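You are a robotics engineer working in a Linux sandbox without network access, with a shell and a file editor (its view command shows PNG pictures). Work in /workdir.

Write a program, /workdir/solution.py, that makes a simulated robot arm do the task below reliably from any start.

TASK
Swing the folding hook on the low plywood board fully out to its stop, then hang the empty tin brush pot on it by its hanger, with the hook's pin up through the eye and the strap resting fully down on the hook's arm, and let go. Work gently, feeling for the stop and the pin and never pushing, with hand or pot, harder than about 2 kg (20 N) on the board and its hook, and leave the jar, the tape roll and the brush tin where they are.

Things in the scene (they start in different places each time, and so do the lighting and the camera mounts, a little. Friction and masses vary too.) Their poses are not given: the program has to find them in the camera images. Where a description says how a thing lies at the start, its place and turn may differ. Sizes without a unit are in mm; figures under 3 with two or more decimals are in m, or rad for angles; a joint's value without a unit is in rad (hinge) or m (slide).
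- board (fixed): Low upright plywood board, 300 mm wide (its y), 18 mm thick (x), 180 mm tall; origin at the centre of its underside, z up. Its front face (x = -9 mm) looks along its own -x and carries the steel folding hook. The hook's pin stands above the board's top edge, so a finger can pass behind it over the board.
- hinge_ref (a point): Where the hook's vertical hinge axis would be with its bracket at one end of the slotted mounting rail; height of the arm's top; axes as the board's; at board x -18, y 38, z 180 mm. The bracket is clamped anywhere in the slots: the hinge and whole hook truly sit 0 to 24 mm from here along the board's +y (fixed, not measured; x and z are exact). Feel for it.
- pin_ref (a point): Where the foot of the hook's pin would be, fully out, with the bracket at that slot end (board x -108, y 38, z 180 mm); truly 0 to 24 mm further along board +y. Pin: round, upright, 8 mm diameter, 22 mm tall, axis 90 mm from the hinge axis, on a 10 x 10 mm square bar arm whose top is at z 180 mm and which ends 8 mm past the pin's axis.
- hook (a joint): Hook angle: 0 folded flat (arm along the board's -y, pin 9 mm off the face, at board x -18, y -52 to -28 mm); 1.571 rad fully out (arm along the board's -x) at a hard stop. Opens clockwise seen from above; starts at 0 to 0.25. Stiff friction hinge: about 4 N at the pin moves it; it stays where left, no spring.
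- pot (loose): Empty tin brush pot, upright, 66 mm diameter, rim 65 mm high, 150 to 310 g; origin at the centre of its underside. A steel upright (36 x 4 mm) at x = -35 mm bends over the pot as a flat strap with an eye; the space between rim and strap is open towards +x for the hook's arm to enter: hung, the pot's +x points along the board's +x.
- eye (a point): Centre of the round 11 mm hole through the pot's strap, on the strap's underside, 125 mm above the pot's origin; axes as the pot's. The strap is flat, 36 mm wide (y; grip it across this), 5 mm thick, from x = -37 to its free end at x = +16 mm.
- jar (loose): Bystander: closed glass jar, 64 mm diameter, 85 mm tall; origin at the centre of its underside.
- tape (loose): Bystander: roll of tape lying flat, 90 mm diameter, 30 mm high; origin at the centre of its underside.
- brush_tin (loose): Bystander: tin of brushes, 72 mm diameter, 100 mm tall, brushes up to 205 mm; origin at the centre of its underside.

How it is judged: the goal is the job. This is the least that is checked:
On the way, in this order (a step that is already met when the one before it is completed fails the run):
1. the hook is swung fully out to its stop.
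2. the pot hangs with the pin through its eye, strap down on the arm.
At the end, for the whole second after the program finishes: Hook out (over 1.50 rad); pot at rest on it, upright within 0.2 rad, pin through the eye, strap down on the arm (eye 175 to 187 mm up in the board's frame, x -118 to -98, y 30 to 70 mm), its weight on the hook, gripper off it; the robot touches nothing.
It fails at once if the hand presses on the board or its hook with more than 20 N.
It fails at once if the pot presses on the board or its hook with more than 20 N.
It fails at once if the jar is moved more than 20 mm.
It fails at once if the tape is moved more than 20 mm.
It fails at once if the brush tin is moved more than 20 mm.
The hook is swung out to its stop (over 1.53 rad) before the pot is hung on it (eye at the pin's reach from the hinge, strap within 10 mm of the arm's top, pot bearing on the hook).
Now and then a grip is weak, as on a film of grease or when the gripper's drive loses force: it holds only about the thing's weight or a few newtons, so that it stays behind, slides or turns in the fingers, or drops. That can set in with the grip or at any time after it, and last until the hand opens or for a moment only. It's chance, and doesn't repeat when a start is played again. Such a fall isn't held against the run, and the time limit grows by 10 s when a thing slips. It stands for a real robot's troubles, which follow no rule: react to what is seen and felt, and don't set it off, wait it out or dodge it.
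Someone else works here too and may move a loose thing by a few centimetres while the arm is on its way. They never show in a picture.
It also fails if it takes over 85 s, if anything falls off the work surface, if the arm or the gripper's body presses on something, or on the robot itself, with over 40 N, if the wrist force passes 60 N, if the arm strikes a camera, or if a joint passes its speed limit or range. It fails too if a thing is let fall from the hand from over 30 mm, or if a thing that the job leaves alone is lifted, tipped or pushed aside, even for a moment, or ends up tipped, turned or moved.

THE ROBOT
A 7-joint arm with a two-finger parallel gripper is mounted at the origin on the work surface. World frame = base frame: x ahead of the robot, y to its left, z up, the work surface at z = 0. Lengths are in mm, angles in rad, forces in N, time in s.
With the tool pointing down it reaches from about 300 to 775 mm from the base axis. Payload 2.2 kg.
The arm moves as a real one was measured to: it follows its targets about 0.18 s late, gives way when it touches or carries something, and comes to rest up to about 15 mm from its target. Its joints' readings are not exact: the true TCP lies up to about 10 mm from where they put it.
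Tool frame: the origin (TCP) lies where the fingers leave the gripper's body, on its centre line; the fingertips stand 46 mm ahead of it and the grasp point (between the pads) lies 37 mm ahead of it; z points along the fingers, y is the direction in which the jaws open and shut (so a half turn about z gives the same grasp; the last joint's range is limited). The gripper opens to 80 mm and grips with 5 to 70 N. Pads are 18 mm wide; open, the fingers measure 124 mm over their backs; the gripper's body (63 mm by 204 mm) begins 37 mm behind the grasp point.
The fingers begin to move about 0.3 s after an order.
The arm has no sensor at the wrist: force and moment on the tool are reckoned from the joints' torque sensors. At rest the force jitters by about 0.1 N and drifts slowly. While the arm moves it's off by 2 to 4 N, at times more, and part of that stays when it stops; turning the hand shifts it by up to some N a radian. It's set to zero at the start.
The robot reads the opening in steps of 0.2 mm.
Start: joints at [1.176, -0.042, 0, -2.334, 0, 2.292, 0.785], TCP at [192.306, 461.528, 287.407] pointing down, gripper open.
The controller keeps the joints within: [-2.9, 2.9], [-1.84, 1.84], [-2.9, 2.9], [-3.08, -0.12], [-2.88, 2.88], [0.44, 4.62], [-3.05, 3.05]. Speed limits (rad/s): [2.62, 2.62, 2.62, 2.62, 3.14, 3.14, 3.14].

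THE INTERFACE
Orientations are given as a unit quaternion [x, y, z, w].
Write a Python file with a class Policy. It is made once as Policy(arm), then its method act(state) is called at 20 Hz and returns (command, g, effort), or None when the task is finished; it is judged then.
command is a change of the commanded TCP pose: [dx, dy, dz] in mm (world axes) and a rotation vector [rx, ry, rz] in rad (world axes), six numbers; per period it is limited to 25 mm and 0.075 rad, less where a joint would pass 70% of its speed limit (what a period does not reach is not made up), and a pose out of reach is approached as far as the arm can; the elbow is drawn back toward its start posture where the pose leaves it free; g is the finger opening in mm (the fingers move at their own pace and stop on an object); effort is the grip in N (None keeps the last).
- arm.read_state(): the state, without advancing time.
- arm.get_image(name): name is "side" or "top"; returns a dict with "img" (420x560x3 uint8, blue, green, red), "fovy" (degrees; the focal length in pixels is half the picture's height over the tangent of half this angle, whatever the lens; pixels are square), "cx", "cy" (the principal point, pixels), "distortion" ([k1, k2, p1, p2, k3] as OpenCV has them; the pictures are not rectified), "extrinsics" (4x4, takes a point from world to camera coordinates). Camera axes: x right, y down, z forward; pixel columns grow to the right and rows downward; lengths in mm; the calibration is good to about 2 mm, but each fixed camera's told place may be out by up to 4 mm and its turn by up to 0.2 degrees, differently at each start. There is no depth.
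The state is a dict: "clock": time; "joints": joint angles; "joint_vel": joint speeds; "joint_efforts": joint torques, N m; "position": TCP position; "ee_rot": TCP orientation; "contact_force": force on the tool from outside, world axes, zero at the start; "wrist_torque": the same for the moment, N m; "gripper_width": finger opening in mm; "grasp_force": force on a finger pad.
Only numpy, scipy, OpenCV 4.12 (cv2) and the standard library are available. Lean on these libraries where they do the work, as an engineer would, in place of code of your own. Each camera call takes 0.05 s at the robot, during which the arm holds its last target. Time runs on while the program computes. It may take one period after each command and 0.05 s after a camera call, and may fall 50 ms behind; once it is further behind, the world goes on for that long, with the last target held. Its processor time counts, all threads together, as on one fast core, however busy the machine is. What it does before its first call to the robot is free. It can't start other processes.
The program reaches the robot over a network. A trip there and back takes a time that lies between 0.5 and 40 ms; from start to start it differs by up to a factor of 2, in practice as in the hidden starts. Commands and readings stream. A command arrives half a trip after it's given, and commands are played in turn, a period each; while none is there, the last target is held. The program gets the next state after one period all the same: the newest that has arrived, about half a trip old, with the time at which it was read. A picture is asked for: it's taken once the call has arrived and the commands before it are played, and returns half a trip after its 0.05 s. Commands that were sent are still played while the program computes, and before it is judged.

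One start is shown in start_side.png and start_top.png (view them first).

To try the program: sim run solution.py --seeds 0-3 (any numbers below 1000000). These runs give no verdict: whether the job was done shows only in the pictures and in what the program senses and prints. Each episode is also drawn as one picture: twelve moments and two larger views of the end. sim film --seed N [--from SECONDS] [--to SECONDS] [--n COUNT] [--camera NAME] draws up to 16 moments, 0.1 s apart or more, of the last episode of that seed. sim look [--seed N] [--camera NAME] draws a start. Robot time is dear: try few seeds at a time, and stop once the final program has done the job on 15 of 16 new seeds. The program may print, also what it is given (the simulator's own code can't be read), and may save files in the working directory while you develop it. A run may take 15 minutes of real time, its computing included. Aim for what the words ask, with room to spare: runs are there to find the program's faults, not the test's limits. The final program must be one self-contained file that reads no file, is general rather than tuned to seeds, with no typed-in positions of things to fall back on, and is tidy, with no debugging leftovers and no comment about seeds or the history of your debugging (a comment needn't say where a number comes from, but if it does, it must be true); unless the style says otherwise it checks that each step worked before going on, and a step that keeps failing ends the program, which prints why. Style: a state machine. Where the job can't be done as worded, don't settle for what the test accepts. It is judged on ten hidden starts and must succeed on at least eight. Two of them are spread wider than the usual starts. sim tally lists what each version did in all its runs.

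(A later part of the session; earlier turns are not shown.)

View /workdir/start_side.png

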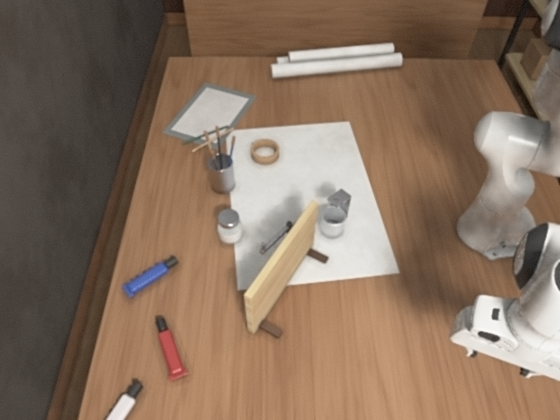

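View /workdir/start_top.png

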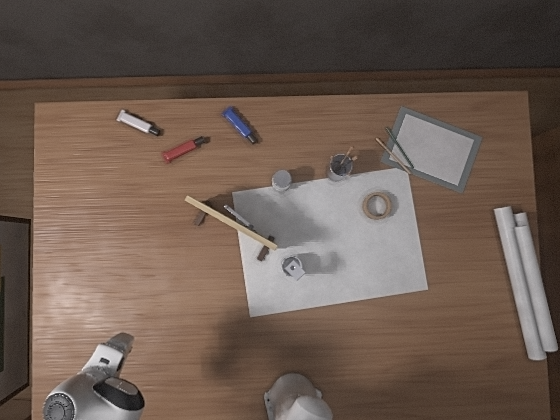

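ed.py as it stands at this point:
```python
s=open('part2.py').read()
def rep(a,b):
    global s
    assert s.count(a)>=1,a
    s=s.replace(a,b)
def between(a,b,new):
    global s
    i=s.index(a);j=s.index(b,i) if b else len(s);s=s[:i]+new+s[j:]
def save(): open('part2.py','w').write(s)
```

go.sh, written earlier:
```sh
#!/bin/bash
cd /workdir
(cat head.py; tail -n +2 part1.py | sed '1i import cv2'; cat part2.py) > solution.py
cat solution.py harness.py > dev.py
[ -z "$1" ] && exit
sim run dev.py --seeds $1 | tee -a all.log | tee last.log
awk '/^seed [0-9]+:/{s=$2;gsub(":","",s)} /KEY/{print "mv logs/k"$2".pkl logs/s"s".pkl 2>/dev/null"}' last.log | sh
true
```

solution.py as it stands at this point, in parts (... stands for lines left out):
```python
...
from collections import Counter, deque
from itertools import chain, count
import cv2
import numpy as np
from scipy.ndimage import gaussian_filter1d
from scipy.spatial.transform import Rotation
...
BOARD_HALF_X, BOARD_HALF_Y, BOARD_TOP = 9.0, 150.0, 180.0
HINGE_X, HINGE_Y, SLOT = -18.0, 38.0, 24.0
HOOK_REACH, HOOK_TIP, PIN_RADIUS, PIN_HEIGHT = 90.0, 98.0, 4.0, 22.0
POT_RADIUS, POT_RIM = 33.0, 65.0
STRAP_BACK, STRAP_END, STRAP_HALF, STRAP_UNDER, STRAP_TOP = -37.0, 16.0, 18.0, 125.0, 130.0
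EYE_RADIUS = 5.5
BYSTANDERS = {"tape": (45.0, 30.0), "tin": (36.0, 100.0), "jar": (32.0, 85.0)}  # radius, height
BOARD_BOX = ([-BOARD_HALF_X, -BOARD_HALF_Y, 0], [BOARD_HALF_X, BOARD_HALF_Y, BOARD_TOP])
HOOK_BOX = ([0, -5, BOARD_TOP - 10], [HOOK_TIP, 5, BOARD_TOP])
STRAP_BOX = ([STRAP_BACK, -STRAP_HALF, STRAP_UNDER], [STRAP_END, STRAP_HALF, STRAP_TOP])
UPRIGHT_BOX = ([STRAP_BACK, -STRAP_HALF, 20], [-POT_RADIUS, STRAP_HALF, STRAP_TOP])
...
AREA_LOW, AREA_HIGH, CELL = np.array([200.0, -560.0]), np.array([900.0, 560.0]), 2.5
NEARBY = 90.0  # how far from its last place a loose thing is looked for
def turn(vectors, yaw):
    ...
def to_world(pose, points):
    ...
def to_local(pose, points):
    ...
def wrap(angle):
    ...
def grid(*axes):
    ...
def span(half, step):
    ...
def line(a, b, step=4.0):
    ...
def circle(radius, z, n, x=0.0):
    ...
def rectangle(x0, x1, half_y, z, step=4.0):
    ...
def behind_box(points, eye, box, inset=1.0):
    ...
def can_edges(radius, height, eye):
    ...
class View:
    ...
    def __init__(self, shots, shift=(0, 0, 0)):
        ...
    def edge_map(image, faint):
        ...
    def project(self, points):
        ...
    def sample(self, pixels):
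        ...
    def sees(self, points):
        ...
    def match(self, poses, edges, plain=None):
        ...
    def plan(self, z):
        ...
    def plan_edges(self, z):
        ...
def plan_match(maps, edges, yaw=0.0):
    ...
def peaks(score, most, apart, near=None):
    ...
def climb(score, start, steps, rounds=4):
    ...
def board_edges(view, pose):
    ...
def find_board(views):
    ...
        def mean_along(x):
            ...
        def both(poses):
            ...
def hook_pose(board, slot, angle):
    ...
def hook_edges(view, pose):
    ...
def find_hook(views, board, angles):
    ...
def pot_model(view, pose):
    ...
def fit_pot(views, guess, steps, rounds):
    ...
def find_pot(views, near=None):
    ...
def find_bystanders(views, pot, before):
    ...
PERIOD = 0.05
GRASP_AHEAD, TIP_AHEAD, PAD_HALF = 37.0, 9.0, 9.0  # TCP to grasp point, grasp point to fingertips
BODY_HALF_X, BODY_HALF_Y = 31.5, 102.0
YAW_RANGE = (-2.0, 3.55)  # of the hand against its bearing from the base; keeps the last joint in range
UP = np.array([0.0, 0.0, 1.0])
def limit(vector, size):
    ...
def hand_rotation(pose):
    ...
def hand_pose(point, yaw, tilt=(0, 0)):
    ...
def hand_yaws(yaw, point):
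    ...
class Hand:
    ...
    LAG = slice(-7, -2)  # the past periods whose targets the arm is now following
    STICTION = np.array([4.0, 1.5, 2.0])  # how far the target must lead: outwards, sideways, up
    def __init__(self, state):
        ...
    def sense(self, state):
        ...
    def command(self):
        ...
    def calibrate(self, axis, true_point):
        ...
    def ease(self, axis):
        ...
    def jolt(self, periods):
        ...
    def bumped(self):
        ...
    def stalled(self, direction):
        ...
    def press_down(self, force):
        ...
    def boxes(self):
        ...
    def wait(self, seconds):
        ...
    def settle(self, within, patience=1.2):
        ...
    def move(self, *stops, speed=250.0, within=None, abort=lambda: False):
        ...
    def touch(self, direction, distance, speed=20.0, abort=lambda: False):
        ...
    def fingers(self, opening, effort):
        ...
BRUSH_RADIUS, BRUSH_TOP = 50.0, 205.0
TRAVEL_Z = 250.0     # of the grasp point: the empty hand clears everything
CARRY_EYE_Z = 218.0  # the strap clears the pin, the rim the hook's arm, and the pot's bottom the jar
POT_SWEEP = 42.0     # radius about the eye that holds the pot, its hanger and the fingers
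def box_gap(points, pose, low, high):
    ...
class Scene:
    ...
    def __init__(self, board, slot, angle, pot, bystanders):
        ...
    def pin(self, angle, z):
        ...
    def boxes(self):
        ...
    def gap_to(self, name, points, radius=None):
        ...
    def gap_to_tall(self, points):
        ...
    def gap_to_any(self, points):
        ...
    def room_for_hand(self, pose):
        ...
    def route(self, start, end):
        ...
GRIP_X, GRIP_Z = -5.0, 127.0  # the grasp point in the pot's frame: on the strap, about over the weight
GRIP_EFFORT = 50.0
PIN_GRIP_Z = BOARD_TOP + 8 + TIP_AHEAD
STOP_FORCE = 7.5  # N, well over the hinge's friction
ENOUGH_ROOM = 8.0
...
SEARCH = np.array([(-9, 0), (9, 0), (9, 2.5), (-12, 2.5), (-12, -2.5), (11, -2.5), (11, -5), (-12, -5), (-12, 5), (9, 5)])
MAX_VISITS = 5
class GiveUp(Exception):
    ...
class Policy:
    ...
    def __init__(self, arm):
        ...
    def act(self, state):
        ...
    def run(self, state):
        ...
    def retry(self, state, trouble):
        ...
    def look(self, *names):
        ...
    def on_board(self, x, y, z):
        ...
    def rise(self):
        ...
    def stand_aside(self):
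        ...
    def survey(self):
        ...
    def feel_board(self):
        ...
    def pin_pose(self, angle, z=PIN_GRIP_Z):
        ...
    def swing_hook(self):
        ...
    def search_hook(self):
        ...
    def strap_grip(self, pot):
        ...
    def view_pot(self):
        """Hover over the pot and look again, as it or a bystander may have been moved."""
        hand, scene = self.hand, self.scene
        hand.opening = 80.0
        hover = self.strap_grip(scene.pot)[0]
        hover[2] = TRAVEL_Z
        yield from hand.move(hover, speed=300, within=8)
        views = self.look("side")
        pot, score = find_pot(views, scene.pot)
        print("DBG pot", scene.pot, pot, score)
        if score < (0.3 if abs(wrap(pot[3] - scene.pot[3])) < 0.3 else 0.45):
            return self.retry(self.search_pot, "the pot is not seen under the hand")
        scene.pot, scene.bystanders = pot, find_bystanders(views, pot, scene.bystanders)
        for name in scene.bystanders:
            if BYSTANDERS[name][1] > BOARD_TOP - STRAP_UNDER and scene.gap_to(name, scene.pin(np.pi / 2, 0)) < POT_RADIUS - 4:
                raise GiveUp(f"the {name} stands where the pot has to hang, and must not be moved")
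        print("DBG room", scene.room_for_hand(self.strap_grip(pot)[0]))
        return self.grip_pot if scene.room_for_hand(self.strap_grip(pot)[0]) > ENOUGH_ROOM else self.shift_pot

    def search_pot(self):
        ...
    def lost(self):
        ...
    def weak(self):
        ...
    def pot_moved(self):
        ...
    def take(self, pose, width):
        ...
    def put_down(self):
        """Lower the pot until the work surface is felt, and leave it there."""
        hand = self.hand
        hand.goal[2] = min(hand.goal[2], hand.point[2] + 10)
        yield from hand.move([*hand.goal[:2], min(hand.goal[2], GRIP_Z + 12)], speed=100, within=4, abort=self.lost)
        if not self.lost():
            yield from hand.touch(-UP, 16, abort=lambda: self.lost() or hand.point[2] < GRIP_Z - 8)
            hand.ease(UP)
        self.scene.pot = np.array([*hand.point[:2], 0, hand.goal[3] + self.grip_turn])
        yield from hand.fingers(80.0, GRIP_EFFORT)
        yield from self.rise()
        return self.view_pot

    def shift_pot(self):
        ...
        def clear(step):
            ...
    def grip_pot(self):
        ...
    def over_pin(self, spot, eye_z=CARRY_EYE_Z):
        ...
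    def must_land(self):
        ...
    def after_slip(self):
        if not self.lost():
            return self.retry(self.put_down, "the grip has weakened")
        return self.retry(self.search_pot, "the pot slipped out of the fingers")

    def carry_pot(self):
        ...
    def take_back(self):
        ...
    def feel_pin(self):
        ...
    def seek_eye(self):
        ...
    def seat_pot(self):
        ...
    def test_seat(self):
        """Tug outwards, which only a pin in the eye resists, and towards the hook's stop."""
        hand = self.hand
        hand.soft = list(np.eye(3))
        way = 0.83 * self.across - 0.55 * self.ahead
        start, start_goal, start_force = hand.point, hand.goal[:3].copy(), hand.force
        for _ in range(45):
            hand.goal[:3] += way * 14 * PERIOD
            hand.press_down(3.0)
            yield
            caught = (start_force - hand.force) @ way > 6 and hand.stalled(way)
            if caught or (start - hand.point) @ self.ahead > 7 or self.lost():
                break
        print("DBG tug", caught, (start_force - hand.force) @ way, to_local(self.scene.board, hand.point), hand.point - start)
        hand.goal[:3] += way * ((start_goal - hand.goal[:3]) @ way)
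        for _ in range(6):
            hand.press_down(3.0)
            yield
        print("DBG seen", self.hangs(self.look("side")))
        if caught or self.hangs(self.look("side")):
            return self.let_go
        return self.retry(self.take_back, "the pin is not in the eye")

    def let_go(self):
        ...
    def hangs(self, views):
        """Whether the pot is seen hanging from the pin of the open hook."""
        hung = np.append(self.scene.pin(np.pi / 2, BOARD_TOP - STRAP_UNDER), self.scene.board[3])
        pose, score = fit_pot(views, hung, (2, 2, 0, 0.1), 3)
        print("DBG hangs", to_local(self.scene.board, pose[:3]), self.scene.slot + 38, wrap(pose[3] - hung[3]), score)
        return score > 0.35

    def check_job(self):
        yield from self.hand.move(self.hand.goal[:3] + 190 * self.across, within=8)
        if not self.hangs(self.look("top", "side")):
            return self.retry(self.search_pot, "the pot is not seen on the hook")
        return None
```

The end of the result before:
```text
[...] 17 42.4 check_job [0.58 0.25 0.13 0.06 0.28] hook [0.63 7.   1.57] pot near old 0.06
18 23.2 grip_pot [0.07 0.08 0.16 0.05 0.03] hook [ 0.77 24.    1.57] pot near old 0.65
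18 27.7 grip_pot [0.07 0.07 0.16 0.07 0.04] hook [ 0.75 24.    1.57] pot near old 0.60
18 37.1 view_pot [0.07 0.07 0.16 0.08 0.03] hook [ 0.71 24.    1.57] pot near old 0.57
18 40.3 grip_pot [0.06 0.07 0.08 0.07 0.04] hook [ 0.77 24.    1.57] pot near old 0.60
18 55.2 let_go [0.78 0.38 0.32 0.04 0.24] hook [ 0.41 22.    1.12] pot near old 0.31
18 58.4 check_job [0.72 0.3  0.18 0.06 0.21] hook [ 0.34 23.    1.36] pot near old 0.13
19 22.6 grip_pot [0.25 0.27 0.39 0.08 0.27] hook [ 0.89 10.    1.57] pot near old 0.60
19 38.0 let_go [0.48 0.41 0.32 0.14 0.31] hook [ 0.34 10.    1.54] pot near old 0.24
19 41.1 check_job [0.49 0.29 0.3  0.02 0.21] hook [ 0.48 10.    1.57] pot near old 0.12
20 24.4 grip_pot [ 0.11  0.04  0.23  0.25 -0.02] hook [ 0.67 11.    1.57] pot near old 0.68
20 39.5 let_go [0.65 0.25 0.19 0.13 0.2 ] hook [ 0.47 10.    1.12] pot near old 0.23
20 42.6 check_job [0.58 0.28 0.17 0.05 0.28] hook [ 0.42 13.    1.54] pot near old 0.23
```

```bash
cd /workdir; python3 - <<'E'
from ed import *
between("        pose, score = fit_pot(views, hung","    def check_job",'''        misses = (PIN_HEIGHT * UP, -(STRAP_END + PIN_RADIUS) * self.ahead)  # on the pin's tip; short of the pin
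        score, *others = (fit_pot(views, hung + np.append(m, 0), (2, 2, 0, 0.1), 3)[1] for m in (0 * UP, *misses))
        print("DBG hangs", score, others)
        return score > max(0.35, *others)

''')
rep('''        pot, score = find_pot(views, scene.pot)
''','''        score, _, angle = find_hook(views, scene.board, np.linspace(0.8, np.pi / 2, 25))
        if score > 0.55 and angle < 1.47:
            return self.retry(self.search_hook, "the hook is no longer at its stop")
        pot, score = find_pot(views, scene.pot)
''')
between("        yield from hand.move([*hand.goal[:2], min(hand.goal[2], GRIP_Z + 12)]","            yield from hand.touch(-UP, 16",'''        low = [*hand.goal[:2], min(hand.goal[2], GRIP_Z + 12)]
        if not self.lost() and (yield from hand.move(low, speed=100, within=4, abort=self.lost)):
''')
rep('''        return self.retry(self.search_pot, "the pot slipped out of the fingers")
''','''        at_hook = np.linalg.norm((self.hand.point - self.over_pin((0, 0)))[:2]) < 100
        return self.retry(self.search_pot if at_hook else self.put_down, "the pot slipped out of the fingers")
''')
rep('''        print("DBG seen", self.hangs(self.look("side")))\n''','')
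save()
E
./go.sh 16,21,22,23,24,25,26,27 | grep -v drawn
```

```text
seed 16: ran (25.67 s, 0.65 s of it while the program computed)
  peaks (forces smoothed over 0.04 s; joint_speed as a share of its limit): {'wrist_N': 8.2, 'joint_speed': 0.47}; upsets: ['pot was moved 20 mm at 3.0 s']
  printed:
    DBG stop True 10.992 18.663547719802857 14.0 [-108.53   59.36  196.98] [ 3.12 -1.3   3.42]
    DBG pot [593.   -95.75   0.     3.42] [613.5  -99.75   0.     3.42] 0.47673114615216666
    stopped: the jar stands where the pot has to hang, and must not be moved
    KEY 46659 survey 0.0 feel_board 0.1 swing_hook 12.9 view_pot 22.6
seed 21: ran (24.82 s, 0.92 s of it while the program computed)
  peaks (forces smoothed over 0.04 s; joint_speed as a share of its limit): {'wrist_N': 8.34, 'joint_speed': 0.46}
  printed:
    DBG stop True 10.992 18.607837317375534 15.0 [-109.82   59.66  197.17] [ 4.87 -9.23  4.13]
    DBG pot [ 508.25 -196.75    0.      0.26] [ 509.25 -195.75    0.      0.27] 0.8546030934171881
    stopped: the jar stands where the pot has to hang, and must not be moved
    KEY 17432 survey 0.0 feel_board 0.1 swing_hook 12.7 view_pot 21.5
seed 22: ran (65.02 s, 1.3 s of it while the program computed)
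  peaks (forces smoothed over 0.04 s; joint_speed as a share of its limit): {'wrist_N': 8.15, 'joint_speed': 0.46}
  printed:
    DBG stop True 10.992 14.396507408908604 11.0 [-107.33   55.45  197.17] [ 6.7  -3.91  3.56]
    DBG pot [607.5  -68.5    0.     3.94] [607.25 -68.5    0.     3.95] 0.7499993046123992
    DBG room -31.08614004840078
    DBG shift [614.49 -60.89 127.    -0.76   0.     0.  ] 53.0 38.93821031692232 71.30050494536286
    DBG moved 0.7120926199421413 0.7167399074306899 [ 0.5 -1.   0.   0. ]
    DBG moved 0.7101032638097904 0.6927997107551672 [ 0.5 -2.5  0.   0. ]
    DBG grip 52.441 [-0.2   0.02 -0.24]
    DBG pot [551.81 -45.57   0.     3.95] [546.25 -53.25   0.     3.93] 0.6830942748101446
    DBG room 28.373550264346918
    DBG moved 0.6094460232843435 0.6024340234881659 [0.  2.5 0.  0. ]
    DBG moved 0.35033537776976054 0.3724199452375155 [-0.5  3.   0.   0. ]
    DBG grip 35.037 [ 0.53 -0.02 -0.1 ]
    41.3 s: the grip has weakened
    DBG pot [550.7  -49.38   0.     3.93] [547.25 -53.75   0.     3.89] 0.6651885014917522
    DBG room 26.864353845442153
    DBG moved 0.6082463695066704 0.6084624884023606 [0.  0.5 0.  0. ]
    DBG moved 0.4371903211167375 0.4357746610394547 [ 0.  -0.5  0.   0. ]
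    DBG grip 35.266 [ 0.22  0.07 -0.95]
    DBG land [-103.72   52.55  202.78] 201.7349505536207 0.0
    DBG sink [3.81 0.  ] [-115.28   53.05  198.67] [ 0.46  0.87 -0.4 ]
    DBG seat [-117.54   52.6   180.14] 22.641824054340645
    DBG tug True 6.198510169529466 [-118.99   53.42  180.01] [ 0.79 -1.47 -0.13]
    DBG hangs 0.5998728116040927 [np.float64(0.315805675013001), np.float64(0.1833775525588355)]
    done: the pot hangs on the open hook
    KEY 41279 survey 0.0 feel_board 0.1 swing_hook 12.7 view_pot 21.7 shift_pot 23.5 put_down 31.2 view_pot 34.8 grip_pot 36.6 carry_pot 41.2 put_down 41.3 view_pot 44.5 grip_pot 45.2 carry_pot 49.7 feel_pin 53.9 seek_eye 55.6 seat_pot 57.8 test_seat 59.1 let_go 60.5 check_job 62.2
seed 23: ran (45.93 s, 1.01 s of it while the program computed)
  peaks (forces smoothed over 0.04 s; joint_speed as a share of its limit): {'wrist_N': 8.1, 'joint_speed': 0.45}; upsets: ['pot was moved 27 mm at 4.6 s']
  printed:
    DBG stop True 10.992 19.578547108760382 16.0 [-109.73   60.28  197.09] [ 5.5  -2.09  3.35]
    DBG pot [ 490.25 -106.25    0.      4.28] [511.75 -90.     0.     4.28] 0.6832370918693863
    DBG room 90.70927886863922
    DBG moved 0.6661823276867 0.6682566237650044 [ 0.  -0.5  0.   0. ]
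    DBG moved 0.5175483415076161 0.5205455876934112 [ 0.  -0.5  0.   0. ]
    DBG grip 35.266 [-0.4   0.32  0.53]
    DBG land [-104.17   57.27  203.63] 201.10555498977098 0.0
    DBG sink [4.73 0.  ] [-116.41   58.53  199.31] [ 1.31 -0.27  0.38]
    DBG seat [-118.34   57.97  181.64] 21.989293398697072
    DBG tug True 6.320583941720603 [-119.59   58.69  181.33] [ 0.31 -1.41 -0.31]
    DBG hangs 0.6004838687051163 [np.float64(0.24033595902634675), np.float64(0.09823032701891292)]
    done: the pot hangs on the open hook
    KEY 9273 survey 0.0 feel_board 0.1 swing_hook 12.8 view_pot 21.6 grip_pot 23.9 carry_pot 29.5 feel_pin 34.4 seek_eye 36.3 seat_pot 38.6 test_seat 39.8 let_go 41.4 check_job 43.1
seed 24: ran (46.59 s, 0.77 s of it while the program computed)
  peaks (forces smoothed over 0.04 s; joint_speed as a share of its limit): {'wrist_N': 8.27, 'joint_speed': 0.36}; upsets: ['pot was moved 35 mm at 23.1 s']
  printed:
    DBG stop True 10.992 17.3980457898112 14.0 [-109.43   58.37  197.07] [ 7.15 -4.14  3.51]
    DBG pot [ 583.   -287.      0.      2.01] [ 551.75 -306.25    0.      2.04] 0.509212263410483
    DBG room 37.34132686257324
    DBG moved 0.5468679774861955 0.5468679774861955 [0. 0. 0. 0.]
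    DBG moved 0.5540608163273072 0.5544121072071112 [ 0.  -0.5  0.   0. ]
    DBG grip 35.266 [-0.66 -0.76 -0.46]
    DBG land [-104.24   55.1   202.01] 200.47087357383987 0.0
    DBG sink [5.34 0.  ] [-117.12   56.38  198.51] [1.07 0.17 1.03]
    DBG seat [-118.95   56.05  180.77] 21.234730777297614
    DBG tug True 6.025737283921833 [-120.22   56.76  180.23] [ 0.61 -1.32 -0.54]
    DBG hangs 0.7547383578431154 [np.float64(0.4103404667328392), np.float64(0.20602571651487106)]
    done: the pot hangs on the open hook
    KEY 31531 survey 0.0 feel_board 0.1 swing_hook 12.3 view_pot 21.3 grip_pot 23.7 carry_pot 28.4 feel_pin 34.2 seek_eye 36.0 seat_pot 39.0 test_seat 40.2 let_go 42.1 check_job 43.8
seed 25: ran (44.29 s, 0.77 s of it while the program computed)
  peaks (forces smoothed over 0.04 s; joint_speed as a share of its limit): {'wrist_N': 8.5, 'joint_speed': 0.55}
  printed:
    DBG stop True 10.992 3.753956144527976 0.0 [-109.17   44.7   196.91] [ 6.4  -5.66  2.95]
    DBG pot [ 563.75 -185.      0.      0.22] [ 563.75 -187.25    0.      0.24] 0.555899306379004
    DBG room 58.97605566947499
    DBG moved 0.5658282184178566 0.5658282184178566 [0. 0. 0. 0.]
    DBG moved 0.6042878133080158 0.6050752781809196 [ 0.  -0.5  0.   0. ]
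    DBG grip 35.266 [-1.05  0.57 -1.3 ]
    DBG land [-104.2    41.57  201.64] 200.93612512816105 3.141592653589793
    DBG sink [1.07 0.  ] [-112.3    42.17  197.21] [-0.14  0.22 -0.25]
    DBG seat [-114.7    40.89  178.9 ] 22.738420146027295
    DBG tug True 6.169646496766738 [-116.23   42.12  178.56] [ 0.38 -1.93 -0.35]
    DBG hangs 0.6345376393800415 [np.float64(0.33584002048620876), np.float64(0.23090205705513991)]
    done: the pot hangs on the open hook
    KEY 34193 survey 0.0 feel_board 0.1 swing_hook 12.8 view_pot 22.3 grip_pot 23.6 carry_pot 27.8 feel_pin 32.8 seek_eye 34.5 seat_pot 36.7 test_seat 38.0 let_go 39.8 check_job 41.5
seed 26: ran (43.33 s, 0.71 s of it while the program computed)
  peaks (forces smoothed over 0.04 s; joint_speed as a share of its limit): {'wrist_N': 8.19, 'joint_speed': 0.33}
  printed:
    DBG stop True 10.992 23.02931579221383 20.0 [-107.49   63.85  196.9 ] [ 5.31 -5.16  3.42]
    DBG pot [ 443.5 -149.     0.     0.1] [ 444.25 -148.5     0.      0.06] 0.8167661699027366
    DBG room 130.82864605341484
    DBG moved 0.8011526210690227 0.7992268907054436 [0.5 0.5 0.  0. ]
    DBG moved 0.7369834014711488 0.7369834014711488 [0. 0. 0. 0.]
    DBG grip 35.266 [ 0.74 -0.25 -1.5 ]
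    DBG land [-103.67   61.49  202.34] 201.8455813488124 3.141592653589793
    DBG sink [-3.2  0. ] [-109.17   61.93  198.76] [-0.42  0.67  0.33]
    DBG seat [-111.3    60.86  179.78] 22.55824931171651
    DBG tug True 6.171981872708031 [-112.01   61.7   179.52] [ 0.19 -1.08 -0.26]
    DBG hangs 0.49164905366678785 [np.float64(0.24258807366210233), np.float64(0.15273414564071836)]
    done: the pot hangs on the open hook
    KEY 18797 survey 0.0 feel_board 0.1 swing_hook 12.7 view_pot 22.0 grip_pot 23.7 carry_pot 27.8 feel_pin 33.1 seek_eye 34.8 seat_pot 35.8 test_seat 37.1 let_go 38.8 check_job 40.5
seed 27: ran (44.38 s, 0.77 s of it while the program computed)
  peaks (forces smoothed over 0.04 s; joint_speed as a share of its limit): {'wrist_N': 8.1, 'joint_speed': 0.41}; upsets: ['pot was moved 32 mm at 2.8 s']
  printed:
    DBG stop True 10.992 26.574214533191707 22.0 [-108.82   67.13  197.15] [ 4.76 -3.94  3.31]
    DBG pot [535.   -56.25   0.     6.05] [506.5  -37.5    0.     6.05] 0.7696952359026932
    DBG room 28.587315369865195
    DBG moved 0.6237355639475991 0.6134628272340632 [-2.5 -6.5  0.   0. ]
    DBG moved 0.6704331810234384 0.6477977154072156 [-2.5 -3.5  0.   0. ]
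    DBG grip 35.266 [-0.14 -0.2  -1.13]
    DBG land [-103.92   64.89  202.64] 201.7696733319339 3.141592653589793
    DBG sink [2.59 0.  ] [-114.22   64.82  199.77] [1.15 0.72 0.59]
    DBG seat [-116.1    64.07  179.99] 22.656594713707392
    DBG tug True 6.181394068152483 [-117.89   65.14  179.77] [ 0.63 -1.98 -0.22]
    DBG hangs 0.6183552019547393 [np.float64(0.341854878710086), np.float64(0.15983250907089985)]
    done: the pot hangs on the open hook
    KEY 20278 survey 0.0 feel_board 0.1 swing_hook 12.8 view_pot 21.7 grip_pot 22.9 carry_pot 27.5 feel_pin 32.8 seek_eye 34.5 seat_pot 36.7 test_seat 38.0 let_go 39.8 check_job 41.5
8 run
```

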